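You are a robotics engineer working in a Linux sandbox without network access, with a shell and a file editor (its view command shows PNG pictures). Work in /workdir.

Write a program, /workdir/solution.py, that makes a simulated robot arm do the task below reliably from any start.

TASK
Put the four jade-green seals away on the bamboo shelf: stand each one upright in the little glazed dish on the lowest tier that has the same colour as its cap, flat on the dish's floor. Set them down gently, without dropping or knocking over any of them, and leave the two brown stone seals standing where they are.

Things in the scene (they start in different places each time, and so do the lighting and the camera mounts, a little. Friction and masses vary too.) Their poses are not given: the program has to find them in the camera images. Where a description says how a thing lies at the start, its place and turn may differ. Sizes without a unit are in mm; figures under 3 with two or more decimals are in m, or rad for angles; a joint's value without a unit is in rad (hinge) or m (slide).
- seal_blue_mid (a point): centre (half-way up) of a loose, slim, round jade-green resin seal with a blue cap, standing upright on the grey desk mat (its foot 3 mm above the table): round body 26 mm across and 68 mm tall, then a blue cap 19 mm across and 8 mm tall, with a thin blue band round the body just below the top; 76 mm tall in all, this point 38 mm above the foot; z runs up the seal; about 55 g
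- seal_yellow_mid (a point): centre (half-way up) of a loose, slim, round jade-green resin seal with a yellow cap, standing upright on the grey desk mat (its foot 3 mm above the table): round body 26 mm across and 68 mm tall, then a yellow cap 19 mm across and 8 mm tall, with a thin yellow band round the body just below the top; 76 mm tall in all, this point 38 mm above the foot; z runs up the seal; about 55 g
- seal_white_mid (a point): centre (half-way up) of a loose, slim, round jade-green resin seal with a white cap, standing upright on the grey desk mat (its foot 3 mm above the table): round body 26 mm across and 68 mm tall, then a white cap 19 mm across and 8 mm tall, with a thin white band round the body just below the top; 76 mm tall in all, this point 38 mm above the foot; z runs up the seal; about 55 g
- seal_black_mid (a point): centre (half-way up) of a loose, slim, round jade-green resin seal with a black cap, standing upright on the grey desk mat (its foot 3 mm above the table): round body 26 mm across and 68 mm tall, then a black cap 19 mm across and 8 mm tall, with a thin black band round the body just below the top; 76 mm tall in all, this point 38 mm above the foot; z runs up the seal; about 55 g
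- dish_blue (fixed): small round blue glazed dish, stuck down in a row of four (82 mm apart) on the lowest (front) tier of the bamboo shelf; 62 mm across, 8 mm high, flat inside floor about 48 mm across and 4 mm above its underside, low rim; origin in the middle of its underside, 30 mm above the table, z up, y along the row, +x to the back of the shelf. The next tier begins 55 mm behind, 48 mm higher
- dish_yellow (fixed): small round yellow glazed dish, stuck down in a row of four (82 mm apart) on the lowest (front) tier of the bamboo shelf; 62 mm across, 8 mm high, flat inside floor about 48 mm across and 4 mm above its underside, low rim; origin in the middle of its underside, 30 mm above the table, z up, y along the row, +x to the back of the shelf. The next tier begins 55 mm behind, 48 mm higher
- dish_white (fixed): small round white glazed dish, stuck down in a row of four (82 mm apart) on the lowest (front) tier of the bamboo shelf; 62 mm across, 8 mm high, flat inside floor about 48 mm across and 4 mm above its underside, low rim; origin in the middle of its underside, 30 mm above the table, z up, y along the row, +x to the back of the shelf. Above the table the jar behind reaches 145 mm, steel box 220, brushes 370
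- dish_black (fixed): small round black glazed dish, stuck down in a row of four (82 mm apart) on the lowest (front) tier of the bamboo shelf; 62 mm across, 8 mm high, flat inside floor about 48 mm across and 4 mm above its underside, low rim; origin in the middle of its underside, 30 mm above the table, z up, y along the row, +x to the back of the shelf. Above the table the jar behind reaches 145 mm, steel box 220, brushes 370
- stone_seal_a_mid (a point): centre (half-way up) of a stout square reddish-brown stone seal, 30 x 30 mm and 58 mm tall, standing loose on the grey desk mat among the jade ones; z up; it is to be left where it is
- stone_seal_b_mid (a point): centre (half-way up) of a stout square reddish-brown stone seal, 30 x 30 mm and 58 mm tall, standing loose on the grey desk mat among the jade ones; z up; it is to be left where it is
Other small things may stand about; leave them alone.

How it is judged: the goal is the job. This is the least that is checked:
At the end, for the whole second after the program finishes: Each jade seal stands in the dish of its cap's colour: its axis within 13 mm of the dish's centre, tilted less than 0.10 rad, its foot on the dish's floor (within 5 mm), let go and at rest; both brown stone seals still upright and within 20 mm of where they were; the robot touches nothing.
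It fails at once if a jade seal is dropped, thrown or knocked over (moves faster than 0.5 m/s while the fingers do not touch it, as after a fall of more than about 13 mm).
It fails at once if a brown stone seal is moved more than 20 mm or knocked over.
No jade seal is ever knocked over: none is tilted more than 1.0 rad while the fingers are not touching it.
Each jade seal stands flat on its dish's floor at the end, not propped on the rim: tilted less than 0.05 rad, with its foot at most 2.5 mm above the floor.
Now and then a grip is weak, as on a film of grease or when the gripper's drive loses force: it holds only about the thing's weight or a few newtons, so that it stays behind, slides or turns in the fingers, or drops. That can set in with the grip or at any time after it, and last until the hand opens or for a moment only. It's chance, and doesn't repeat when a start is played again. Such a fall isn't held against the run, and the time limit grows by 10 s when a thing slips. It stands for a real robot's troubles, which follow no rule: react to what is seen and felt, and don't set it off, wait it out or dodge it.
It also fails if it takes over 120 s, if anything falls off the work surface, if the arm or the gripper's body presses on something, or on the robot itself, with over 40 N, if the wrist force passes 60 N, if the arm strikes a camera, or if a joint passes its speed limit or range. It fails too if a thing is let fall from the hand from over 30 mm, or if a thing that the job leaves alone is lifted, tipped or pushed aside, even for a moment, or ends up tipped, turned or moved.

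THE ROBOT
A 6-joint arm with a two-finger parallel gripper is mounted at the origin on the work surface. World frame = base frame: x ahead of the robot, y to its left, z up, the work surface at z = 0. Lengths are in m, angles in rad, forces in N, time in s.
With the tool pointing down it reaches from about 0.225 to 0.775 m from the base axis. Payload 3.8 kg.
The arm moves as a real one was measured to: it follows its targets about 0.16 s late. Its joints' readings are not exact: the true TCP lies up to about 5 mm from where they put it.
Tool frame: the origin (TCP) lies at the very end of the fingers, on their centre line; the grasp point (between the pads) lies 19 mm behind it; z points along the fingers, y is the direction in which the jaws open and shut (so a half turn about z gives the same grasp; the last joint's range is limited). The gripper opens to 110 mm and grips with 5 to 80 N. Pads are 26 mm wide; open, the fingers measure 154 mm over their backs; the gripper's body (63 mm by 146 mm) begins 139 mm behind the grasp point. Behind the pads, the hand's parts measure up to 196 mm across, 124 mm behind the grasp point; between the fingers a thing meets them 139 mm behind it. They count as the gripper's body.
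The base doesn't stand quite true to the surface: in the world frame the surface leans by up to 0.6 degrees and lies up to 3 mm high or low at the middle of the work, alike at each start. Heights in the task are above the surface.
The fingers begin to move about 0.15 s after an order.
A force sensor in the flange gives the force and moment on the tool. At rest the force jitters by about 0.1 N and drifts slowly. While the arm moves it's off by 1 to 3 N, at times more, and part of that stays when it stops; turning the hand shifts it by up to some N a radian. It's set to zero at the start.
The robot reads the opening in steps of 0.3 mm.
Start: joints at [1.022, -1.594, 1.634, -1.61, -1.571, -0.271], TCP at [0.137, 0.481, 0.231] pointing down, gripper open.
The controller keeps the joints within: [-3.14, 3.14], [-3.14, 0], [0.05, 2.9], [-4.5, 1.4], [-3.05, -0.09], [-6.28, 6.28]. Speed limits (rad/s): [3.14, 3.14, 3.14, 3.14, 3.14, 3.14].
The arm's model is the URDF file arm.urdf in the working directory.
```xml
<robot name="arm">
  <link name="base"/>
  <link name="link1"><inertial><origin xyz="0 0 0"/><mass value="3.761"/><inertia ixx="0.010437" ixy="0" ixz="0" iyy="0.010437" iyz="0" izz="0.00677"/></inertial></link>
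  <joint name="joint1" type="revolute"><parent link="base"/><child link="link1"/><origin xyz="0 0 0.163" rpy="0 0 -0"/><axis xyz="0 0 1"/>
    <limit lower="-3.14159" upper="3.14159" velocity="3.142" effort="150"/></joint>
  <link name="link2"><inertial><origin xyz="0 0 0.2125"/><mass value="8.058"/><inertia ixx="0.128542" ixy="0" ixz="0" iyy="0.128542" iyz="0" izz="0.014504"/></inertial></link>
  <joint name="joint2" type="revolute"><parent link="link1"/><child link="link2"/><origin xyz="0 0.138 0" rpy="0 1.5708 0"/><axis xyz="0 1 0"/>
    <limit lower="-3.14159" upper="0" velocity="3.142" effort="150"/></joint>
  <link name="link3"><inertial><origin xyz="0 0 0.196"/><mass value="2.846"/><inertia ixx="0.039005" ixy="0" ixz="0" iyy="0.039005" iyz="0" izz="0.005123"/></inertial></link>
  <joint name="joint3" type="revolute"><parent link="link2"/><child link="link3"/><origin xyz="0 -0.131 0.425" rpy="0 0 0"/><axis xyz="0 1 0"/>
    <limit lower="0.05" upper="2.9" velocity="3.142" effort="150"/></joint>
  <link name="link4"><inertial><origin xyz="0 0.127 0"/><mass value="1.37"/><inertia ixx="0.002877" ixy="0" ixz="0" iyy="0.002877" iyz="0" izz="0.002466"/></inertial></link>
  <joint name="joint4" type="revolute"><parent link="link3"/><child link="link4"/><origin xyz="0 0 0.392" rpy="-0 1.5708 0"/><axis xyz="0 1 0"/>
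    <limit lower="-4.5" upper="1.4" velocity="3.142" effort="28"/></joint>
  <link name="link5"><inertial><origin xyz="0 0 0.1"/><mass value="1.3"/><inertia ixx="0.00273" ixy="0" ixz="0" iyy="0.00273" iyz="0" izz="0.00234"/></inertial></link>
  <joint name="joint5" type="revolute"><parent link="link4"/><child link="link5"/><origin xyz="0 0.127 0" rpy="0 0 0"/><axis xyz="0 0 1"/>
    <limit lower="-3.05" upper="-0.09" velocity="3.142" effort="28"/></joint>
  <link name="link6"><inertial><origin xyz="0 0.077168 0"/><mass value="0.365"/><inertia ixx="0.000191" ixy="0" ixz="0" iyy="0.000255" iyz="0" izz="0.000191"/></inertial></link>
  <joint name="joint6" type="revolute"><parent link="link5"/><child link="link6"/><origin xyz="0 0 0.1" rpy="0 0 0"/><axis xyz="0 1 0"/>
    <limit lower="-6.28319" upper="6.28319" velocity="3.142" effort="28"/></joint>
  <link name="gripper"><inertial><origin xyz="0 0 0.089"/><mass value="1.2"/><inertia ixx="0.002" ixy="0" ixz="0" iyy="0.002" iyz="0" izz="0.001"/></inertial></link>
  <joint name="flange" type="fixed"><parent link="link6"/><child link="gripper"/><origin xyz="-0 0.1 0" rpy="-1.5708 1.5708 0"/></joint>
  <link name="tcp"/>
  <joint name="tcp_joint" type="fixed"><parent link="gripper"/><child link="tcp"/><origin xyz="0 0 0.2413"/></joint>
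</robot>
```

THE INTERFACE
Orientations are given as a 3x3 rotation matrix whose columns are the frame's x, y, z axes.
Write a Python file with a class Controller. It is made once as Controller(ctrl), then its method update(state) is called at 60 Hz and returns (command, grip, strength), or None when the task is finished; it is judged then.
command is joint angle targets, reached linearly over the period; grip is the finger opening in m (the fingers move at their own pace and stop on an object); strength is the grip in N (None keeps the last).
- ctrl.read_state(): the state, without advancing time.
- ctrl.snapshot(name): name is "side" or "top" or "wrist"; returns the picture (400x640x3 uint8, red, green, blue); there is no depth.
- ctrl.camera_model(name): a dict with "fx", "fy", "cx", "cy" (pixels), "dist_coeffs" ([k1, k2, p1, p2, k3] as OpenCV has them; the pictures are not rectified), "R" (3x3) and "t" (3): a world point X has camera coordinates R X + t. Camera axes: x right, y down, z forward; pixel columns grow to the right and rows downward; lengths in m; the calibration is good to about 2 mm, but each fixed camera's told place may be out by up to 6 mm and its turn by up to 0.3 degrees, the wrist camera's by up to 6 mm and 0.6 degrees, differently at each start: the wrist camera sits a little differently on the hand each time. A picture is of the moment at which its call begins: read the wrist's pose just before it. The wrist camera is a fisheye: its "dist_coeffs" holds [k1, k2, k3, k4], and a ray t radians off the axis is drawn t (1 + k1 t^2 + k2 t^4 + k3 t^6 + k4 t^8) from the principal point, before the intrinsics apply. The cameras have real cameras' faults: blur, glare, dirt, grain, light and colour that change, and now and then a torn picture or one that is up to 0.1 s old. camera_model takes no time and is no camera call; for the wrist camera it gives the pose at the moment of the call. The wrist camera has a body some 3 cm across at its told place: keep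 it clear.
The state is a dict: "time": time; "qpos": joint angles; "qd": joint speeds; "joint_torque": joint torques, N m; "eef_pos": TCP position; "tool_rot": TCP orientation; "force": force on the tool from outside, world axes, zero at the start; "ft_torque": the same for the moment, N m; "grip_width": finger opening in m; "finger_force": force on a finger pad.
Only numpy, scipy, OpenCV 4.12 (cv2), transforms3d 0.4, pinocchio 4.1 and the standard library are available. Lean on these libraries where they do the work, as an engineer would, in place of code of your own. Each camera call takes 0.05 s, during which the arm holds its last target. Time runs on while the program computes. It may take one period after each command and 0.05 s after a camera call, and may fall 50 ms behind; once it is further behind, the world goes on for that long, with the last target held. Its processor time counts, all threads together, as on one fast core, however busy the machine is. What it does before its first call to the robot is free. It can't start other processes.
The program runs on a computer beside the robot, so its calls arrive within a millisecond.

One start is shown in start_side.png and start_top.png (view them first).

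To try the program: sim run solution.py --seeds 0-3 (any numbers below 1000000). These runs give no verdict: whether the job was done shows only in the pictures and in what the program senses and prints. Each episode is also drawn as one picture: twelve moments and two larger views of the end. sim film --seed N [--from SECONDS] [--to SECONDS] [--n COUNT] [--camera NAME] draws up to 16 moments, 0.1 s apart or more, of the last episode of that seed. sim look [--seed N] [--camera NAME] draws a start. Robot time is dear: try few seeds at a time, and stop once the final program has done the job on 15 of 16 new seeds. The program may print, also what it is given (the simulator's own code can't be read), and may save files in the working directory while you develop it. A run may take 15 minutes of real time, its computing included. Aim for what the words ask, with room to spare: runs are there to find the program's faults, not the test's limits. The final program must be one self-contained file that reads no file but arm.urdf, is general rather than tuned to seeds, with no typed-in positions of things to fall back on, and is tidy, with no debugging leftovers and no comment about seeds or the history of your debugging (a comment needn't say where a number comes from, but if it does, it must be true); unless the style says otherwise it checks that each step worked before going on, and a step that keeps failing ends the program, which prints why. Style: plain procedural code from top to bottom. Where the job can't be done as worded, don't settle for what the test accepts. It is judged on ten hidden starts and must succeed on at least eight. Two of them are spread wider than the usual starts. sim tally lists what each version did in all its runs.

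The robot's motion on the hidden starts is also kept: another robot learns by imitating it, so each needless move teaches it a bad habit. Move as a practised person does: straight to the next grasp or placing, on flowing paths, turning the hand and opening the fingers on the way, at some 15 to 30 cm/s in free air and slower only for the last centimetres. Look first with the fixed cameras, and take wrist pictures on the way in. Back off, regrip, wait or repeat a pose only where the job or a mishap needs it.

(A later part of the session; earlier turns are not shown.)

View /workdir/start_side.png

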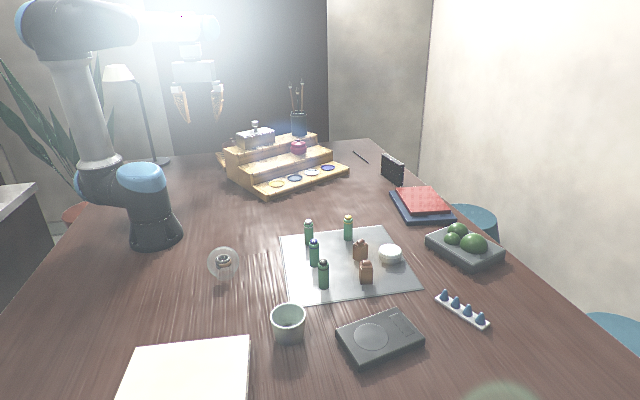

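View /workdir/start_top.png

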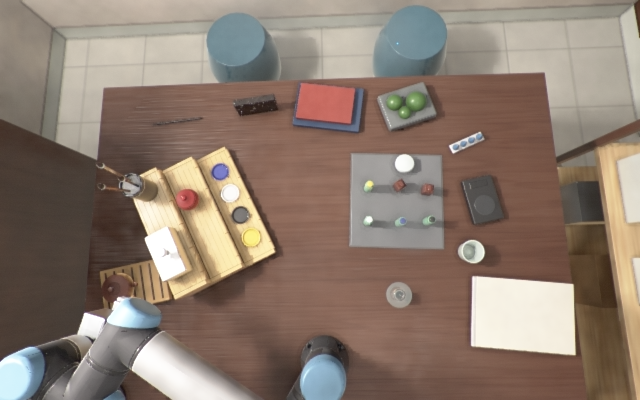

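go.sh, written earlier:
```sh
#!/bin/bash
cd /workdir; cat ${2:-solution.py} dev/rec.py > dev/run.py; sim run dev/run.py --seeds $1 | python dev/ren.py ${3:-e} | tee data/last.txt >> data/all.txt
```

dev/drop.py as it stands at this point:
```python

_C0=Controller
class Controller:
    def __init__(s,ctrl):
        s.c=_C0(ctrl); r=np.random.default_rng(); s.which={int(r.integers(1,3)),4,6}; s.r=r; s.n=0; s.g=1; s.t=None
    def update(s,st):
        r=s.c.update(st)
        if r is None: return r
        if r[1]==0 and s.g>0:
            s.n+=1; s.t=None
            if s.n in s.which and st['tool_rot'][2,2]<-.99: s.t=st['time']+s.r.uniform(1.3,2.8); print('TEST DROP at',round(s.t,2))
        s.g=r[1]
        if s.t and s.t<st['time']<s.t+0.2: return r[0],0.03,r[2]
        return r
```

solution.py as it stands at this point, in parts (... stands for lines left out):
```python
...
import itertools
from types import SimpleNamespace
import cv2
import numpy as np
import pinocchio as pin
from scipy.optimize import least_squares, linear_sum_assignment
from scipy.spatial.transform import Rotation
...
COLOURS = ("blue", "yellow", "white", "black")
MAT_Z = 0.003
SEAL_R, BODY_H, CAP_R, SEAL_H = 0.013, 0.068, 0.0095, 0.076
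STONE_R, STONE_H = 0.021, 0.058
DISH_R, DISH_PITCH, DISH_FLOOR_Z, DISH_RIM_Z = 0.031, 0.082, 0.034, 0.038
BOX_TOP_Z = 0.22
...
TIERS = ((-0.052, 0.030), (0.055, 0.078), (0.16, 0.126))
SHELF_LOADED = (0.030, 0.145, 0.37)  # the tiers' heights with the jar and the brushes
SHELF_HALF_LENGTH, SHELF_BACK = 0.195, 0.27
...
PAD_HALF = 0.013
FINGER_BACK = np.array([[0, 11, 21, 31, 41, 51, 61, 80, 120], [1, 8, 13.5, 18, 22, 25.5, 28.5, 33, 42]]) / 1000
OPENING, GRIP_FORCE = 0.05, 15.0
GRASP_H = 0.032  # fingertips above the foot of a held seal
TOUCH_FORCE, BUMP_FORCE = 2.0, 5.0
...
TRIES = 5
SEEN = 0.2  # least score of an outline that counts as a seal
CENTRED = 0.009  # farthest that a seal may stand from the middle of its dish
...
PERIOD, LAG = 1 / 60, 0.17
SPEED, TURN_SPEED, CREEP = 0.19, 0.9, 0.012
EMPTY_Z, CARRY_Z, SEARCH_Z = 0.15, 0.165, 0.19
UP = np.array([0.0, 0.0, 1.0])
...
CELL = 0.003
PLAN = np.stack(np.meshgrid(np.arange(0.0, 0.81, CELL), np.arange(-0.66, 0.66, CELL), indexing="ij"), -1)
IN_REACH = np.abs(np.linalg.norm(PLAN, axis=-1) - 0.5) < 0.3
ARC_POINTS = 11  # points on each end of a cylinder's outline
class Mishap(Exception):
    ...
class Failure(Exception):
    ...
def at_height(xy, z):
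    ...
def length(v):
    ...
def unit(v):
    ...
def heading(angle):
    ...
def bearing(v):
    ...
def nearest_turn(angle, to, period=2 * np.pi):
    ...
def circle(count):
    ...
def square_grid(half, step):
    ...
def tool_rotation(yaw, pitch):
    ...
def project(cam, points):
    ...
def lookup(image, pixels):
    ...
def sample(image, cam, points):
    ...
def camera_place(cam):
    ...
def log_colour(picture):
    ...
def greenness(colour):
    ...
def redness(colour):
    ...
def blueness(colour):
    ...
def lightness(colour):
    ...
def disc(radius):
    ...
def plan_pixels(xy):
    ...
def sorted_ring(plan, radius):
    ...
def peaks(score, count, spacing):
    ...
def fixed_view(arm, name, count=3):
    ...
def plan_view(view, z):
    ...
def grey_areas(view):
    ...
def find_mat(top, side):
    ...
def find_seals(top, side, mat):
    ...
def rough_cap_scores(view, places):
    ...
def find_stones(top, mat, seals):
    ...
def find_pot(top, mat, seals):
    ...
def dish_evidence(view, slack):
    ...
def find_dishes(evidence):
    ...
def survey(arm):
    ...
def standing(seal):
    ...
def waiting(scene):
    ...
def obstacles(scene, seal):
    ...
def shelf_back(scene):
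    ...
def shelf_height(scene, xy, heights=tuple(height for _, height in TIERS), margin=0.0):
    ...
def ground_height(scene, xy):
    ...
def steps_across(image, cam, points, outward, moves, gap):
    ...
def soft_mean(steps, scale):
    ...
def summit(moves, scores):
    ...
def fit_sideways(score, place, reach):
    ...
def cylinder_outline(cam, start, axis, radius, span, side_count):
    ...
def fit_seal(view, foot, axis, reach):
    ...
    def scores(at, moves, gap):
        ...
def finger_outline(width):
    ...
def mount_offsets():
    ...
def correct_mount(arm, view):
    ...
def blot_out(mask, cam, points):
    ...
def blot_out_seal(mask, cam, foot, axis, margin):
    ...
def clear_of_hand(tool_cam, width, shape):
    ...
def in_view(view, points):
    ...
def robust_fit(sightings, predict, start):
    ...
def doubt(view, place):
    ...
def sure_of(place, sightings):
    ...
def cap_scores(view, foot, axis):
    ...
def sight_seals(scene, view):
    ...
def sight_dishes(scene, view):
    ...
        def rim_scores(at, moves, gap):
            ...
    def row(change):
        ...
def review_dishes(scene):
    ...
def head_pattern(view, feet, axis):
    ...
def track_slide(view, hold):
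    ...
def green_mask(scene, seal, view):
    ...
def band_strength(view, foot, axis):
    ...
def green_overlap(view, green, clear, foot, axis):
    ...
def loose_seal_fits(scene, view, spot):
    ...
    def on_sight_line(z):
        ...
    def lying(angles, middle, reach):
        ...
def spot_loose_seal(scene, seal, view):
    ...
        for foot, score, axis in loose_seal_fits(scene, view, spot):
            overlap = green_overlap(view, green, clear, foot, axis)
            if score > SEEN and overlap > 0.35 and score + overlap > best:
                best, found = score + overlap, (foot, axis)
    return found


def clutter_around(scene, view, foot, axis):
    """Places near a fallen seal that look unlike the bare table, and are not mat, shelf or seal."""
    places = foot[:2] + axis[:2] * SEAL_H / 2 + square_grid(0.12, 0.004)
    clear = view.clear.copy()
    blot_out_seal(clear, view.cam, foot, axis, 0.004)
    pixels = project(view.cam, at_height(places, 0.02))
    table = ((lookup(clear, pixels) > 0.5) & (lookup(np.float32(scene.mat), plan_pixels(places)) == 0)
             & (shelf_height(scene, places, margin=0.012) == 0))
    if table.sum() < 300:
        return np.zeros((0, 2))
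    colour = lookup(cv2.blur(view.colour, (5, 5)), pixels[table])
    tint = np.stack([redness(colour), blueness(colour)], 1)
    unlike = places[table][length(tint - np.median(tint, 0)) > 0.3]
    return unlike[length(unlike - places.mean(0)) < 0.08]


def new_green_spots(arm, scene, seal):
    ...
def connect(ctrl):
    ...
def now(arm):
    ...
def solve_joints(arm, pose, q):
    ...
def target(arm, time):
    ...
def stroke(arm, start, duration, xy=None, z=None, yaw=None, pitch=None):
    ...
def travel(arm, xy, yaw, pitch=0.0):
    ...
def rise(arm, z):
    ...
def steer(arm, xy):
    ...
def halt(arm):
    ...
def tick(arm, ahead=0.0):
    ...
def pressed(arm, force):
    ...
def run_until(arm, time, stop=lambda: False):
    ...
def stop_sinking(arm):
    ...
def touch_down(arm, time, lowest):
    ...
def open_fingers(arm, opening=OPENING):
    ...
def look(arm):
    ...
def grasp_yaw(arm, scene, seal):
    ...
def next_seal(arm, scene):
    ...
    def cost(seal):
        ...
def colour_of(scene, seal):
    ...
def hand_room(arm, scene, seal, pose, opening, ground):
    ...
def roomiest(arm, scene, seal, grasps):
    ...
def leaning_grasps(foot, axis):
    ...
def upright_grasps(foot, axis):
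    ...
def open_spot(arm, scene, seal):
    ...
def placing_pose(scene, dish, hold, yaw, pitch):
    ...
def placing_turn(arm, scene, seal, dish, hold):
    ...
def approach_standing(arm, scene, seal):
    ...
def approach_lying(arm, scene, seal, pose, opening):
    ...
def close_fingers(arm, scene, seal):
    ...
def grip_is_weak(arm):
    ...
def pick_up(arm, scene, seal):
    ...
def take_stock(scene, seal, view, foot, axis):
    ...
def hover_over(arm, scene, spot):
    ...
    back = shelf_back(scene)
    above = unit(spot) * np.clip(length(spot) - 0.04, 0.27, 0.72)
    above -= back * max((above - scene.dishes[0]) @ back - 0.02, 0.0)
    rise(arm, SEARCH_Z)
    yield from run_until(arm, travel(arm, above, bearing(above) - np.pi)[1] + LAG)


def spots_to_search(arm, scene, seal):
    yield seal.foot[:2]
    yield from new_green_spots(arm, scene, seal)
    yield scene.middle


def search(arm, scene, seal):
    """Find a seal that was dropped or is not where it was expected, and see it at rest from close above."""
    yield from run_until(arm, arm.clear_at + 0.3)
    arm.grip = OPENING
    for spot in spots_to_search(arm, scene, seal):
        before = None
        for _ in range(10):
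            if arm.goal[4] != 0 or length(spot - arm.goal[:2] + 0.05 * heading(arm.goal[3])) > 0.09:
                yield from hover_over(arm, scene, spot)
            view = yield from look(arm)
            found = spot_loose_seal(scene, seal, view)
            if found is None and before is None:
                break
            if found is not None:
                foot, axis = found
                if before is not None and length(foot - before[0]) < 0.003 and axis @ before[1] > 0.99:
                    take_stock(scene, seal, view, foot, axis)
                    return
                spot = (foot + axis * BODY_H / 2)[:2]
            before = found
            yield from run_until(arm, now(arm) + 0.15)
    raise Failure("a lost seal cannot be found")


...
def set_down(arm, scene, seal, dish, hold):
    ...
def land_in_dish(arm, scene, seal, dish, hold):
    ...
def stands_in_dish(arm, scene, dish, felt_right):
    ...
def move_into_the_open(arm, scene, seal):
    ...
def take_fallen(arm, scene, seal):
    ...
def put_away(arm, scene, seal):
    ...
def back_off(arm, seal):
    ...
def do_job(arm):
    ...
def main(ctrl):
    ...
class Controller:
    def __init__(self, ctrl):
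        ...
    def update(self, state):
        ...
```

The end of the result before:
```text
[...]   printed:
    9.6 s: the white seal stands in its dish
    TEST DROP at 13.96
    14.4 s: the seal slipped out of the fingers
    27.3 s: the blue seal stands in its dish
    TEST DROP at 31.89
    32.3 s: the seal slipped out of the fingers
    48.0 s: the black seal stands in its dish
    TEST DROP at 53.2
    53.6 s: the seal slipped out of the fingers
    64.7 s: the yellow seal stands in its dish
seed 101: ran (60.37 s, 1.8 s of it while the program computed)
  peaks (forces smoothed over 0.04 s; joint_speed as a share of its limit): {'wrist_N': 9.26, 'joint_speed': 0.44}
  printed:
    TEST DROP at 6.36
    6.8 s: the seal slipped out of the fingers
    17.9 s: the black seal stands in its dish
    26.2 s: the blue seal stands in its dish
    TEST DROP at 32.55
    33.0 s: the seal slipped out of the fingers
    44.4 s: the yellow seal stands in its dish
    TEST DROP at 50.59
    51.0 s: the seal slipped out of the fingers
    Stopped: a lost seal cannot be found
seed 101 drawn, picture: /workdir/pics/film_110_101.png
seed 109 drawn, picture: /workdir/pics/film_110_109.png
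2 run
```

```bash
cd /workdir; sim film --seed 101 --from 50.4 --to 60.3 --n 16 --camera wrist | sed 's/picture: //' | xargs -I{} cp {} pics/m1.png
```

View /workdir/pics/film_110_101.png

View /workdir/pics/m1.png

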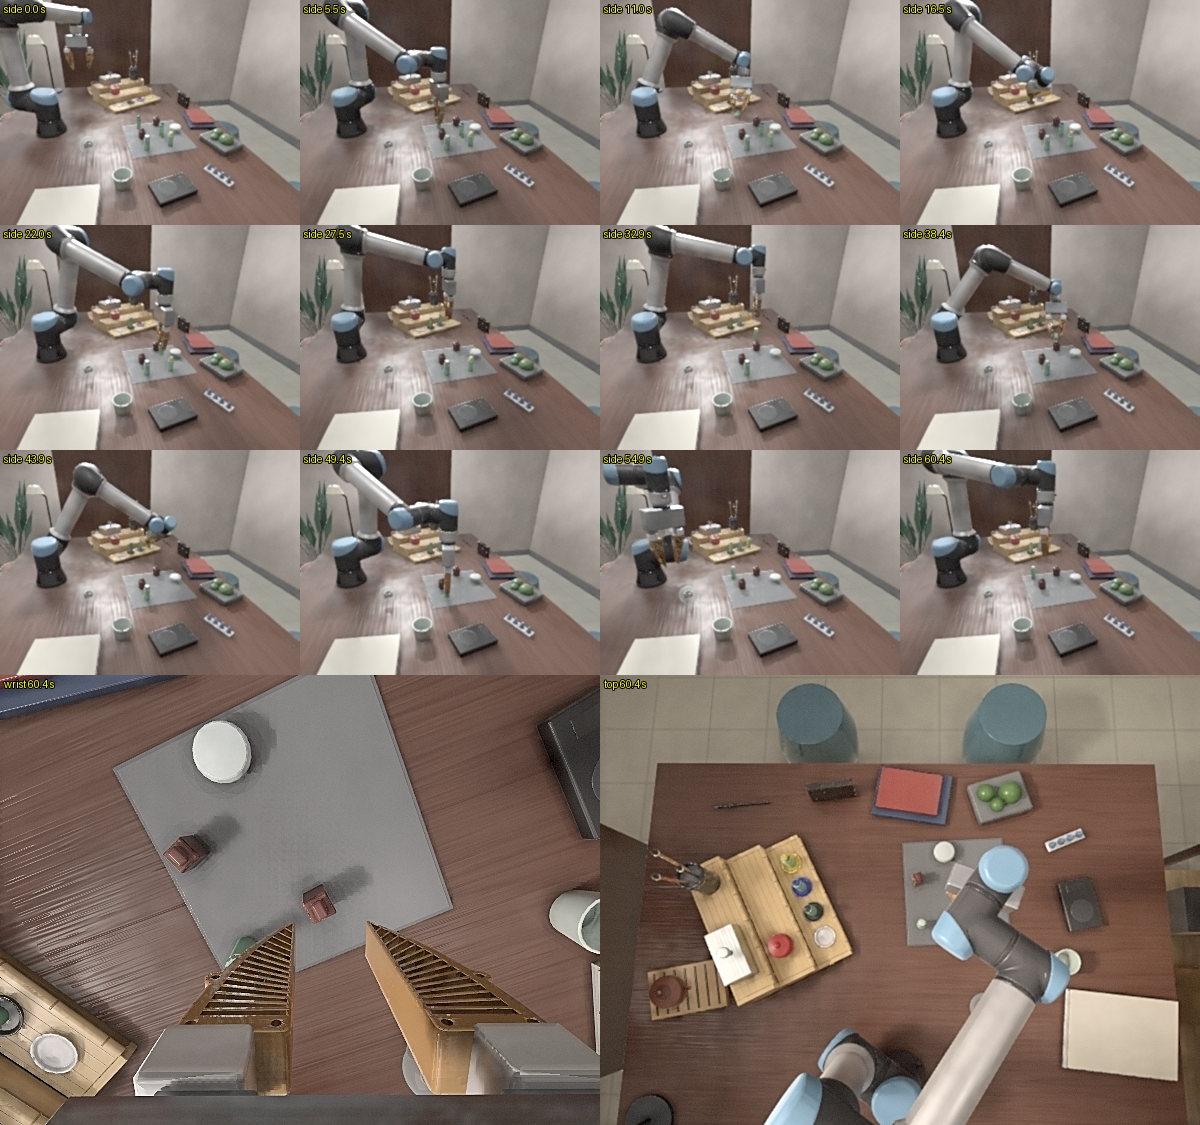

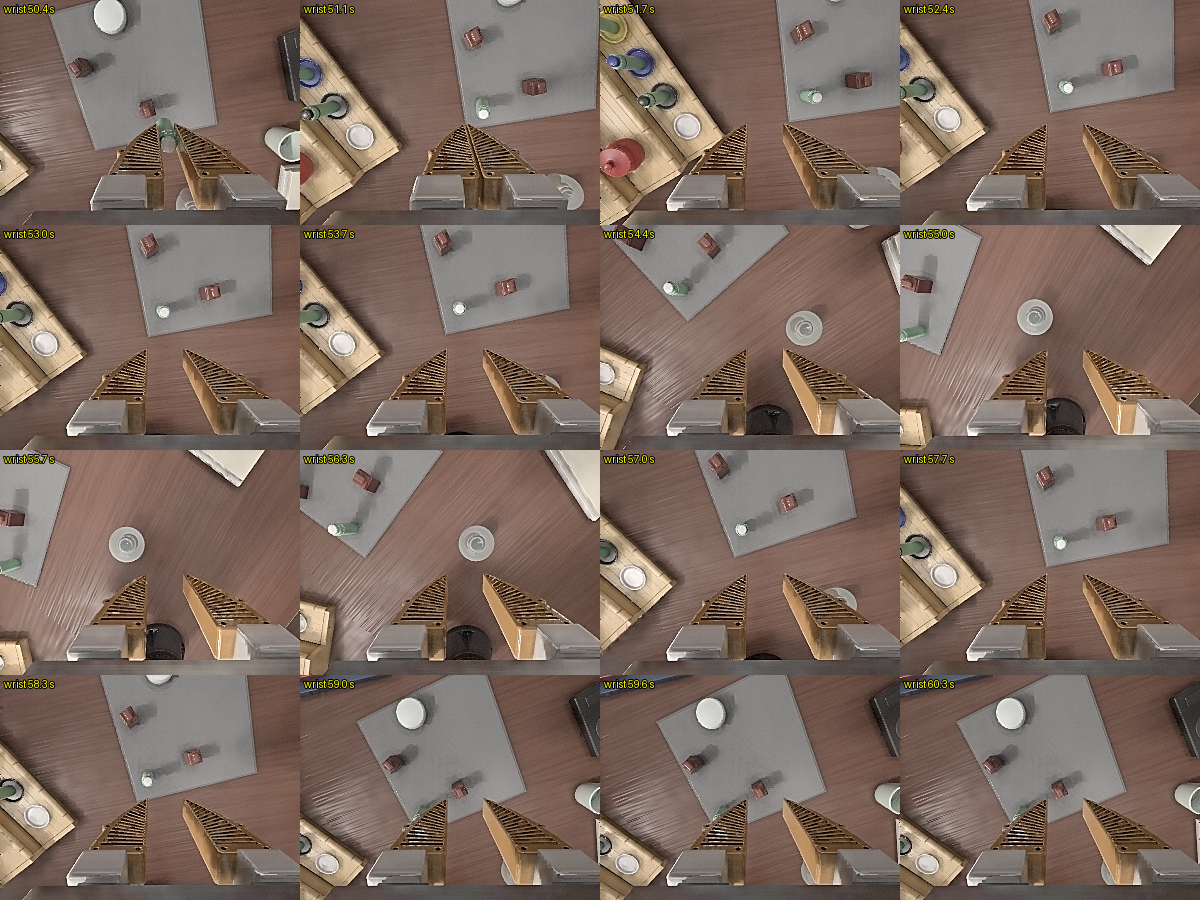

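```bash
cd /workdir/dev; sed -n '1,/^for n in/p' stale.py | sed '$d' > ups.py; cat >> ups.py <<'E'
pics,ticks=load('d101'); w=[p for p in pics if p[0]=='wrist']
sc=S.survey(NS(ctrl=Fake(pics)))
arm=NS(mount=np.zeros(3),mount_scores=np.zeros(len(S.mount_offsets())))
for p in w[:6]: S.correct_mount(arm,mk(p,ticks,arm.mount))
for s,k in zip(sc.seals[1:],(0,1,3)): s.foot=S.at_height(sc.dishes[k],.034); s.dish=k
g=S.green_overlap
def go(view,green,clear,foot,axis):
    r=g(view,green,clear,foot,axis); print('   ',(foot*1000).round(),axis,round(S.fit_seal(view,foot,axis,.002)[1],2),round(r,2)); return r
S.green_overlap=go
for p in w:
    if p[1]['time']>51: print(p[1]['time']); print(S.spot_loose_seal(sc,sc.seals[0],mk(p,ticks,arm.mount)))
E
python3 ups.py solution
```

```text
51.0583
    [426. -49.   3.] [0. 0. 1.] 0.03 0.48
    [389. -24.  16.] [ 0.81 -0.59  0.  ] -0.06 0.59
    [564. -12.   3.] [0. 0. 1.] -0.01 0.03
    [555. -68.  16.] [-0.1   0.99  0.  ] -0.02 0.0
(array([ 0.43, -0.05,  0.  ]), array([0., 0., 1.]))
52.55
    [542. 247.  30.] [0. 0. 1.] -0.04 -0.05
    [571. 249.  43.] [-0.71  0.71  0.  ] -0.06 -0.03
    [563. -18.   3.] [0. 0. 1.] -0.01 -0.07
    [583.  -7.  16.] [-0.1  -0.99  0.  ] -0.01 0.0
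None
52.7667
    [543. 249.  30.] [0. 0. 1.] -0.04 -0.08
    [582. 259.  43.] [-0.84  0.54  0.  ] -0.05 0.16
    [563. -17.   3.] [0. 0. 1.] -0.01 -0.06
    [583.  -4.  16.] [-0.1  -0.99  0.  ] -0.02 0.0
None
53.2167
    [543. 253.  30.] [0. 0. 1.] -0.05 -0.06
    [584. 261.  43.] [-0.87  0.5   0.  ] -0.04 0.18
    [563. -17.   3.] [0. 0. 1.] 0.0 -0.09
    [583.  -4.  16.] [-0.1  -0.99  0.  ] -0.01 0.0
None
55.3
    [438. -57.   3.] [0. 0. 1.] -0.03 0.86
    [433. -68.  16.] [0.63 0.78 0.  ] -0.04 0.82
    [381. 162.  30.] [0. 0. 1.] -0.02 0.11
    [343. 150.  43.] [0.97 0.26 0.  ] -0.04 0.33
(array([ 0.44, -0.06,  0.  ]), array([0., 0., 1.]))
57.4583
    [546. 250.  30.] [0. 0. 1.] -0.04 -0.07
    [584. 261.  43.] [-0.87  0.5   0.  ] -0.03 0.27
    [559. -18.   3.] [0. 0. 1.] -0.0 -0.14
    [553.  -4.  16.] [ 0.05 -1.    0.  ] -0.01 -0.12
None
57.7167
    [547. 254.  30.] [0. 0. 1.] -0.03 -0.1
    [584. 261.  43.] [-0.87  0.5   0.  ] -0.04 0.25
    [562. -18.   3.] [0. 0. 1.] -0.01 -0.02
    [555.  -3.  16.] [ 0.05 -1.    0.  ] -0.01 0.01
None
58.9
    [ 424. -172.    3.] [0. 0. 1.] -0.01 0.14
    [ 404. -175.   16.] [-0.1   0.99  0.  ] -0.02 0.32
    [785.  61.   0.] [0. 0. 1.] -0.01 0.6
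    [842.  69.  13.] [-0.93  0.36  0.  ] -0.06 0.77
None
```

```bash
cd /workdir; python3 - <<'E'
s=open('solution.py').read()
def rep(a,b):
    global s
    assert s.count(a)==1,a
    s=s.replace(a,b)
rep('''def clutter_around(''','''def spot_standing_seal(scene, seal, view, spot):
    """Foot and axis of a seal standing near a spot, or None. Seen from straight above it shows little green."""
    foot, score = fit_seal(view, at_height(spot, ground_height(scene, spot)), UP, 0.036)
    apart = length(obstacles(scene, seal)[:, :2] - foot[:2]).min() > 2 * SEAL_R
    return (foot, UP) if apart and score > 2 * SEEN else None


def clutter_around(''')
rep("found = spot_loose_seal(scene, seal, view)\n","found = spot_loose_seal(scene, seal, view) or spot_standing_seal(scene, seal, view, spot)\n")
open('solution.py','w').write(s)
E
cd dev; sed -i '/^g=S.green/,$d' ups.py; cat >> ups.py <<'E'
r=np.random.default_rng(0)
for p in w:
    if p[1]['time']>51:
        v=mk(p,ticks,arm.mount); f,s=S.fit_seal(v,np.array([.42,-.035,.003]),S.UP,.036)
        pts=p[1]['eef_pos'][:2]+r.uniform(-.15,.15,(40,2)); o=[S.fit_seal(v,S.at_height(q,S.ground_height(sc,q)),S.UP,.036) for q in pts]
        fp=[x for x in (S.spot_standing_seal(sc,sc.seals[0],v,q) for q in pts) if x is not None and S.length(x[0][:2]-[.436,-.055])>.015]
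        print(p[1]['time'],(f*1000).round(),round(s,2),'false',len(fp),np.sort([x[1] for x in o if S.length(x[0][:2]-[.436,-.055])>.03])[-3:])
E
python3 ups.py solution
```

```text
51.0583 [425. -49.   3.] 0.27 false 1 [0.39 0.4  0.47]
52.55 [438. -58.   3.] 0.62 false 3 [0.43 0.44 0.46]
52.7667 [437. -57.   3.] 0.62 false 2 [0.39 0.41 0.5 ]
53.2167 [438. -58.   3.] 0.6 false 3 [0.46 0.47 0.49]
55.3 [443. -53.   3.] 0.51 false 1 [0.34 0.4  0.41]
57.4583 [438. -58.   3.] 0.6 false 4 [0.42 0.43 0.51]
57.7167 [438. -58.   3.] 0.6 false 6 [0.48 0.49 0.53]
58.9 [437. -60.   3.] 0.26 false 2 [0.38 0.43 0.44]
```

```bash
cd /workdir; python3 - <<'E'
import re
s=open('solution.py').read()
def rep(a,b):
    global s
    assert s.count(a)==1,a
    s=s.replace(a,b)
a=s.index('def spot_standing_seal');b=s.index('def clutter_around'); s=s[:a]+s[b:]
rep(" or spot_standing_seal(scene, seal, view, spot)","")
rep('''def spots_to_search(arm, scene, seal):
    yield seal.foot[:2]
    yield from new_green_spots(arm, scene, seal)
    yield scene.middle
''','''def under_camera(arm):
    return arm.goal[:2] - 0.05 * heading(arm.goal[3])


def likely_spots(arm, scene, seal):
    yield seal.foot[:2]
    yield from new_green_spots(arm, scene, seal)
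    yield scene.middle


def spots_to_search(arm, scene, seal):
    """Each likely spot and then one beside it, because from straight above a standing seal shows little green."""
    for spot in likely_spots(arm, scene, seal):
        yield spot
        yield under_camera(arm) + 0.11 * heading(arm.goal[3] + np.pi / 2)
''')
rep("length(spot - arm.goal[:2] + 0.05 * heading(arm.goal[3])) > 0.09","length(spot - under_camera(arm)) > 0.09")
rep("                spot = (foot + axis * BODY_H / 2)[:2]\n","                spot = under_camera(arm) if axis[2] > 0.9 else (foot + axis * BODY_H / 2)[:2]\n")
rep("and see it at rest from close above.","and see it at rest from close by.")
open('solution.py','w').write(s)
E
cat > dev/drop2.py <<'E'

_C0=Controller
class Controller:
    def __init__(s,ctrl):
        s.c=_C0(ctrl); s.n=0; s.g=1; s.t=None
    def update(s,st):
        r=s.c.update(st)
        if r is None: return r
        if r[1]==0 and s.g>0:
            s.n+=1; s.t=None
            if s.n in (2,4,6) and st['tool_rot'][2,2]<-.99: s.t=st['time']+{2:0.9,4:1.1,6:1.3}[s.n]; print('TEST DROP at',round(s.t,2))
        s.g=r[1]
        if s.t and s.t<st['time']<s.t+0.2: return r[0],0.03,r[2]
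        return r
E
cat solution.py dev/drop2.py > dev/sd.py; dev/go.sh 101,7 dev/sd.py d; cat data/last.txt
```

```text
seed 101: ran (58.67 s, 1.28 s of it while the program computed)
  peaks (forces smoothed over 0.04 s; joint_speed as a share of its limit): {'wrist_N': 10.52, 'joint_speed': 0.48}
  printed:
    9.1 s: the black seal stands in its dish
    TEST DROP at 13.23
    12.8 s: the grip is weak; gripping again
    18.7 s: the blue seal stands in its dish
    TEST DROP at 23.7
    24.1 s: the seal slipped out of the fingers
    41.5 s: the yellow seal stands in its dish
    TEST DROP at 47.07
    47.5 s: the seal slipped out of the fingers
    51.3 s: the grip is weak; gripping again
    56.9 s: the white seal stands in its dish
seed 7: ran (54.07 s, 1.6 s of it while the program computed)
  peaks (forces smoothed over 0.04 s; joint_speed as a share of its limit): {'wrist_N': 10.33, 'joint_speed': 0.42}
  printed:
    8.9 s: the white seal stands in its dish
    TEST DROP at 12.85
    13.3 s: the seal slipped out of the fingers
    20.3 s: the black seal stands in its dish
    TEST DROP at 24.62
    25.1 s: the seal slipped out of the fingers
    39.3 s: the blue seal stands in its dish
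    TEST DROP at 44.5
    44.9 s: the seal slipped out of the fingers
    52.3 s: the yellow seal stands in its dish
seed 7 drawn, picture: /workdir/pics/film_112_7.png
seed 101 drawn, picture: /workdir/pics/film_112_101.png
2 run
```

```bash
cd /workdir; awk 'length>120' solution.py; diff dev/final1.py solution.py | grep -c '^[<>]'; md5sum solution.py; sim run solution.py --seeds 3000-3007 2>&1
```

```text
66
7cec6e8086a60e33899eeed4182174ef  solution.py
seed 3000: ran (34.45 s, 0.32 s of it while the program computed)
  peaks (forces smoothed over 0.04 s; joint_speed as a share of its limit): {'wrist_N': 9.35, 'joint_speed': 0.3}
  printed:
    9.5 s: the blue seal stands in its dish
    16.4 s: the white seal stands in its dish
    24.3 s: the yellow seal stands in its dish
    32.6 s: the black seal stands in its dish
seed 3001: ran (32.41 s, 0.19 s of it while the program computed)
  peaks (forces smoothed over 0.04 s; joint_speed as a share of its limit): {'wrist_N': 10.5, 'joint_speed': 0.45}
  printed:
    8.3 s: the blue seal stands in its dish
    14.3 s: the white seal stands in its dish
    21.6 s: the yellow seal stands in its dish
    30.6 s: the black seal stands in its dish
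seed 3002: ran (36.74 s, 0.29 s of it while the program computed)
  peaks (forces smoothed over 0.04 s; joint_speed as a share of its limit): {'wrist_N': 10.78, 'joint_speed': 0.29}
  printed:
    9.4 s: the yellow seal stands in its dish
    18.2 s: the black seal stands in its dish
    26.9 s: the white seal stands in its dish
    34.9 s: the blue seal stands in its dish
seed 3003: ran (39.72 s, 0.2 s of it while the program computed)
  peaks (forces smoothed over 0.04 s; joint_speed as a share of its limit): {'wrist_N': 9.84, 'joint_speed': 0.26}
  printed:
    9.5 s: the black seal stands in its dish
    19.3 s: the blue seal stands in its dish
    28.8 s: the white seal stands in its dish
    37.9 s: the yellow seal stands in its dish
seed 3004: ran (37.56 s, 0.38 s of it while the program computed)
  peaks (forces smoothed over 0.04 s; joint_speed as a share of its limit): {'wrist_N': 10.3, 'joint_speed': 0.26}
  printed:
    9.1 s: the yellow seal stands in its dish
    17.2 s: the black seal stands in its dish
    25.7 s: the white seal stands in its dish
    35.8 s: the blue seal stands in its dish
seed 3005: ran (38.88 s, 0.39 s of it while the program computed)
  peaks (forces smoothed over 0.04 s; joint_speed as a share of its limit): {'wrist_N': 11.02, 'joint_speed': 0.26}
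  printed:
    11.4 s: the white seal stands in its dish
    15.6 s: the grip is weak; gripping again
    20.9 s: the blue seal stands in its dish
    28.2 s: the yellow seal stands in its dish
    37.1 s: the black seal stands in its dish
seed 3006: ran (34.28 s, 0.28 s of it while the program computed)
  peaks (forces smoothed over 0.04 s; joint_speed as a share of its limit): {'wrist_N': 10.49, 'joint_speed': 0.26}
  printed:
    9.3 s: the black seal stands in its dish
    16.9 s: the blue seal stands in its dish
    24.1 s: the white seal stands in its dish
    32.5 s: the yellow seal stands in its dish
seed 3007: ran (43.88 s, 0.41 s of it while the program computed)
  peaks (forces smoothed over 0.04 s; joint_speed as a share of its limit): {'wrist_N': 15.45, 'joint_speed': 0.26}
  printed:
    10.5 s: the white seal stands in its dish
    14.7 s: the grip is weak; gripping again
    22.9 s: the blue seal stands in its dish
    32.2 s: the yellow seal stands in its dish
    42.1 s: the black seal stands in its dish
seed 3000 drawn, picture: /workdir/pics/film_120_3000.png
seed 3001 drawn, picture: /workdir/pics/film_120_3001.png
seed 3002 drawn, picture: /workdir/pics/film_120_3002.png
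seed 3003 drawn, picture: /workdir/pics/film_120_3003.png
seed 3004 drawn, picture: /workdir/pics/film_120_3004.png
seed 3005 drawn, picture: /workdir/pics/film_120_3005.png
seed 3006 drawn, picture: /workdir/pics/film_120_3006.png
seed 3007 drawn, picture: /workdir/pics/film_120_3007.png
8 run
```

```bash
cd /workdir; sim run solution.py --seeds 3008-3015 2>&1; cat > dev/ends.py <<'E'
import cv2,numpy as np,glob
for k,r in enumerate((range(3000,3008),range(3008,3016))):
    im=[cv2.resize(cv2.imread(glob.glob(f'pics/film_*_{s}.png')[0])[675:],None,fx=.8,fy=.8,interpolation=cv2.INTER_AREA) for s in r]
    cv2.imwrite(f'pics/m{k}.png',np.hstack([np.vstack(im[:4]),np.vstack(im[4:])]))
E
python3 dev/ends.py
```

View /workdir/pics/m0.png

View /workdir/pics/m1.png

```text
seed 3008: ran (42.43 s, 0.31 s of it while the program computed)
  peaks (forces smoothed over 0.04 s; joint_speed as a share of its limit): {'wrist_N': 10.23, 'joint_speed': 0.31}
  printed:
    10.4 s: the blue seal stands in its dish
    20.1 s: the yellow seal stands in its dish
    30.1 s: the black seal stands in its dish
    40.6 s: the white seal stands in its dish
seed 3009: ran (34.92 s, 0.3 s of it while the program computed)
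  peaks (forces smoothed over 0.04 s; joint_speed as a share of its limit): {'wrist_N': 10.15, 'joint_speed': 0.24}
  printed:
    6.0 s: the grip is weak; gripping again
    11.0 s: the yellow seal stands in its dish
    16.9 s: the blue seal stands in its dish
    24.9 s: the white seal stands in its dish
    33.1 s: the black seal stands in its dish
seed 3010: ran (36.26 s, 0.24 s of it while the program computed)
  peaks (forces smoothed over 0.04 s; joint_speed as a share of its limit): {'wrist_N': 9.98, 'joint_speed': 0.3}
  printed:
    9.9 s: the white seal stands in its dish
    17.2 s: the yellow seal stands in its dish
    25.1 s: the black seal stands in its dish
    34.5 s: the blue seal stands in its dish
seed 3011: ran (39.86 s, 0.36 s of it while the program computed)
  peaks (forces smoothed over 0.04 s; joint_speed as a share of its limit): {'wrist_N': 11.1, 'joint_speed': 0.31}
  printed:
    9.7 s: the blue seal stands in its dish
    18.5 s: the white seal stands in its dish
    27.8 s: the yellow seal stands in its dish
    38.1 s: the black seal stands in its dish
seed 3012: ran (33.58 s, 0.28 s of it while the program computed)
  peaks (forces smoothed over 0.04 s; joint_speed as a share of its limit): {'wrist_N': 10.61, 'joint_speed': 0.31}
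  printed:
    9.6 s: the blue seal stands in its dish
    16.1 s: the yellow seal stands in its dish
    24.0 s: the white seal stands in its dish
    31.8 s: the black seal stands in its dish
seed 3013: ran (38.79 s, 0.31 s of it while the program computed)
  peaks (forces smoothed over 0.04 s; joint_speed as a share of its limit): {'wrist_N': 9.52, 'joint_speed': 0.34}
  printed:
    10.2 s: the yellow seal stands in its dish
    18.8 s: the white seal stands in its dish
    27.1 s: the blue seal stands in its dish
    37.0 s: the black seal stands in its dish
seed 3014: ran (37.55 s, 0.28 s of it while the program computed)
  peaks (forces smoothed over 0.04 s; joint_speed as a share of its limit): {'wrist_N': 10.4, 'joint_speed': 0.25}
  printed:
    10.5 s: the yellow seal stands in its dish
    18.9 s: the white seal stands in its dish
    26.9 s: the blue seal stands in its dish
    35.8 s: the black seal stands in its dish
seed 3015: ran (36.69 s, 0.28 s of it while the program computed)
  peaks (forces smoothed over 0.04 s; joint_speed as a share of its limit): {'wrist_N': 10.31, 'joint_speed': 0.29}
  printed:
    8.9 s: the blue seal stands in its dish
    16.1 s: the yellow seal stands in its dish
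    20.2 s: the grip is weak; gripping again
    25.8 s: the white seal stands in its dish
    34.9 s: the black seal stands in its dish
seed 3008 drawn, picture: /workdir/pics/film_128_3008.png
seed 3009 drawn, picture: /workdir/pics/film_128_3009.png
seed 3010 drawn, picture: /workdir/pics/film_128_3010.png
seed 3011 drawn, picture: /workdir/pics/film_128_3011.png
seed 3012 drawn, picture: /workdir/pics/film_128_3012.png
seed 3013 drawn, picture: /workdir/pics/film_128_3013.png
seed 3014 drawn, picture: /workdir/pics/film_128_3014.png
seed 3015 drawn, picture: /workdir/pics/film_128_3015.png
8 run
```

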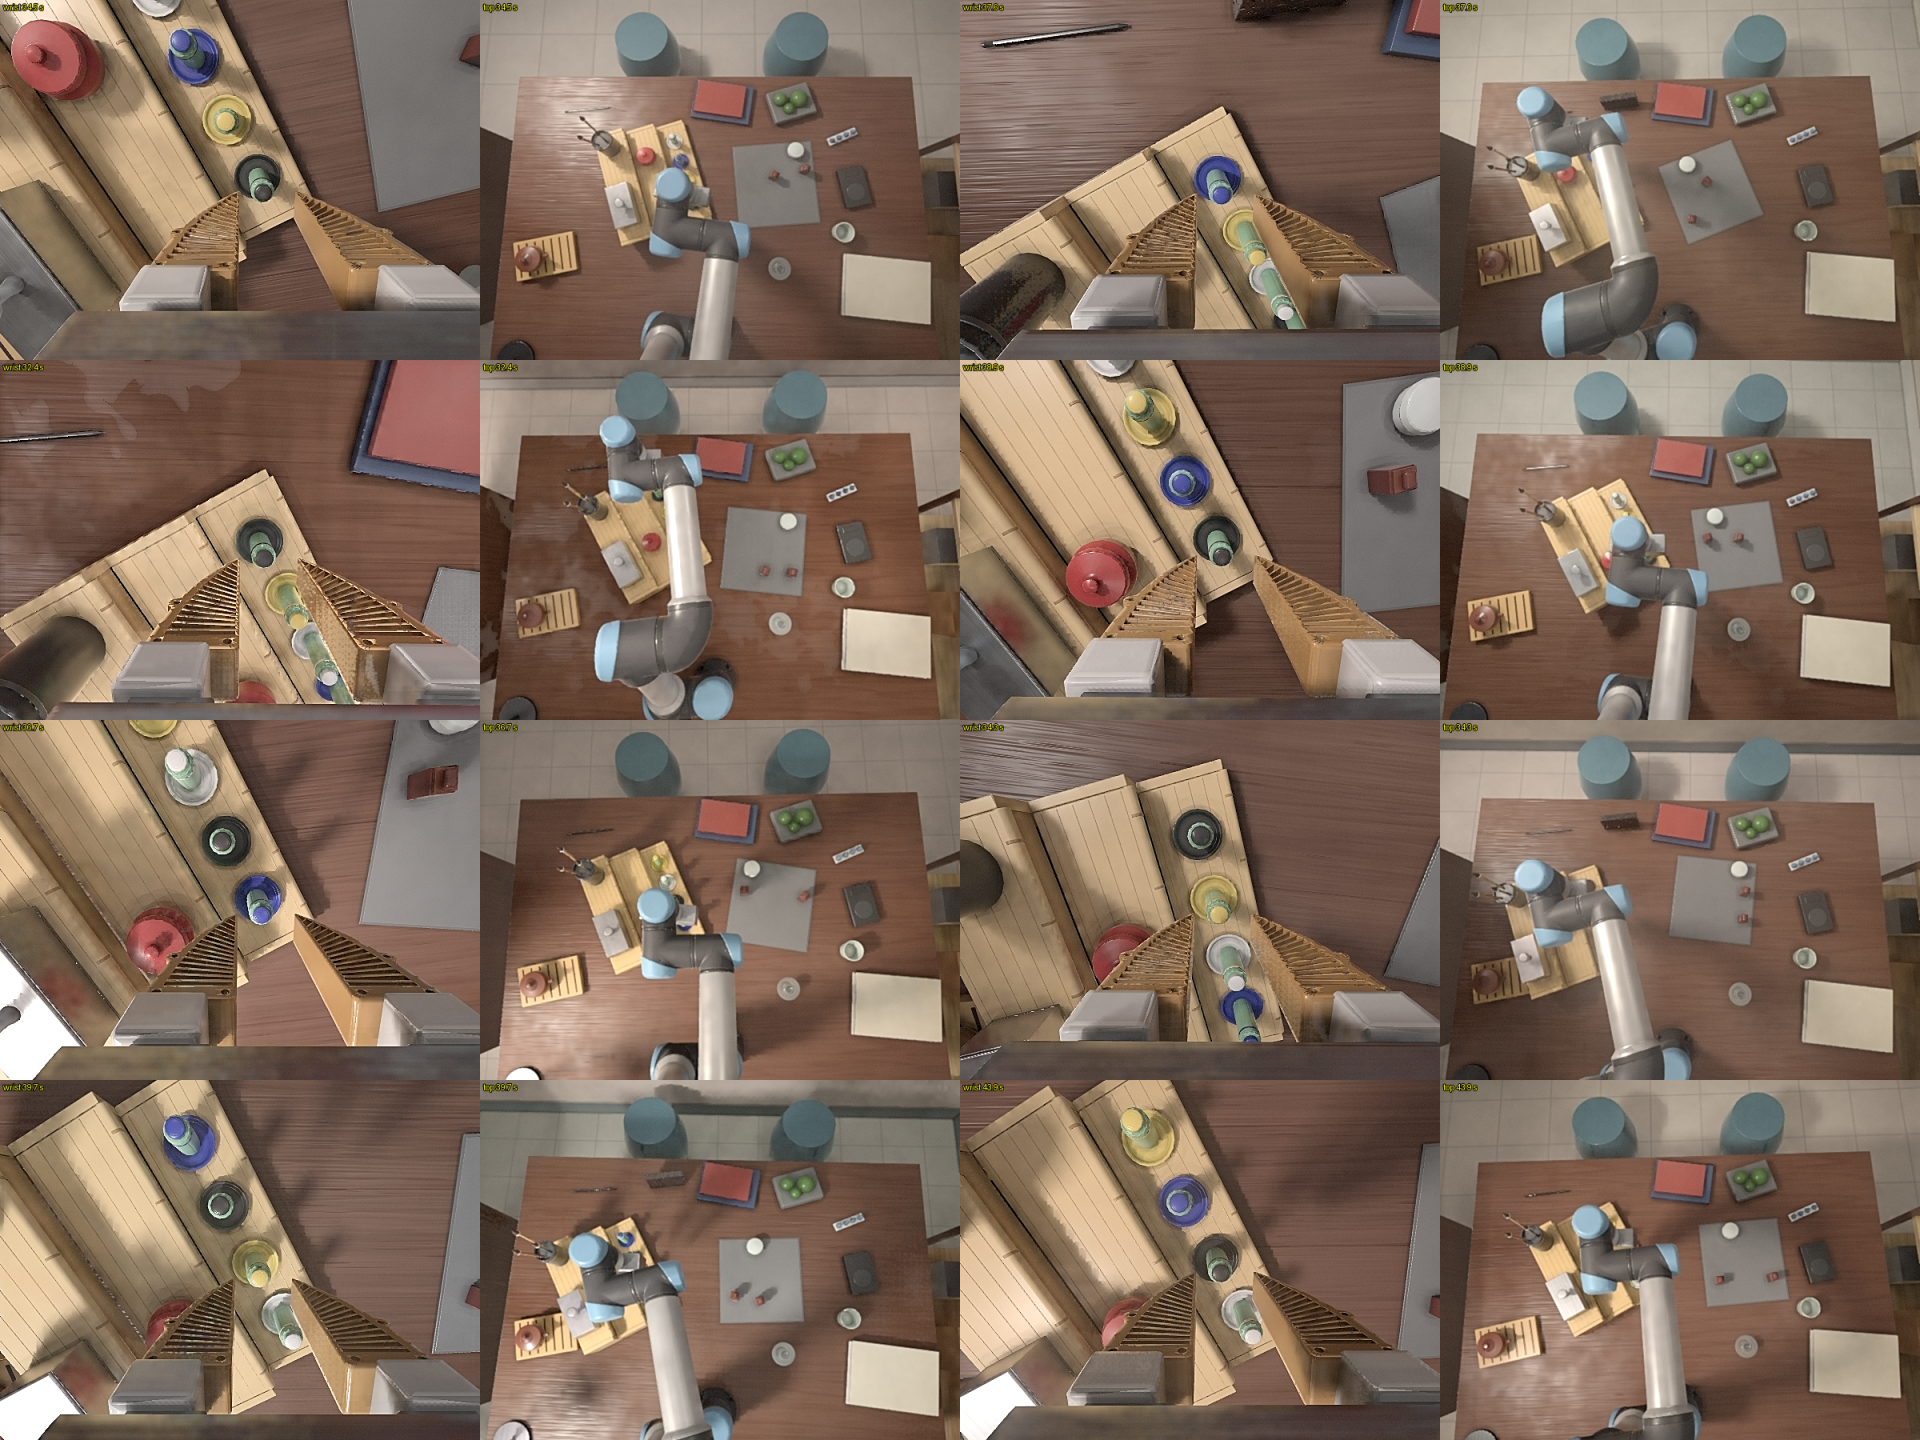

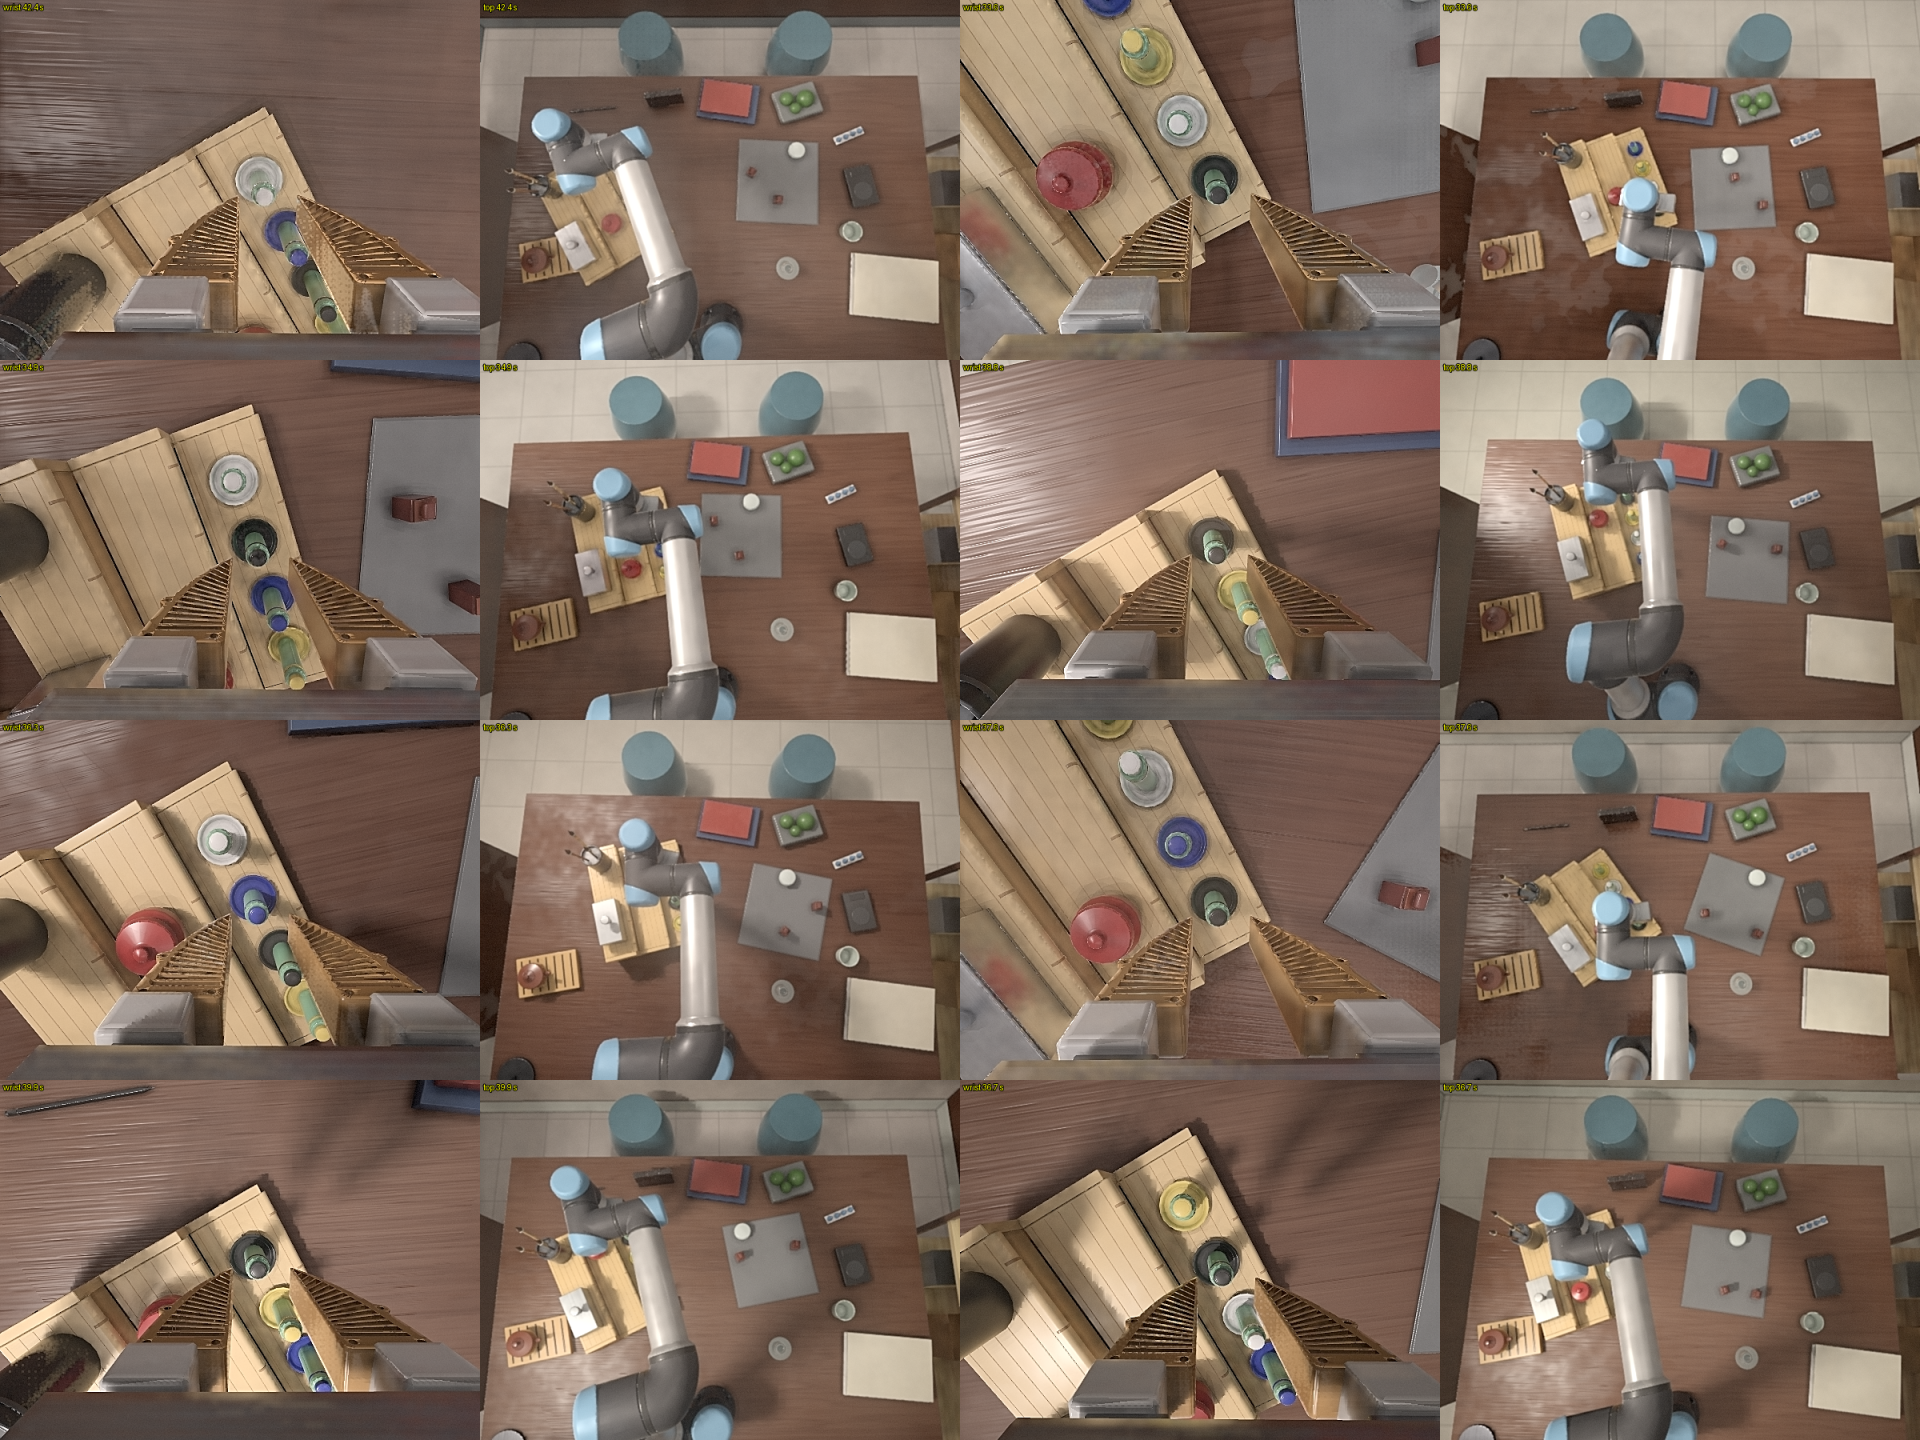

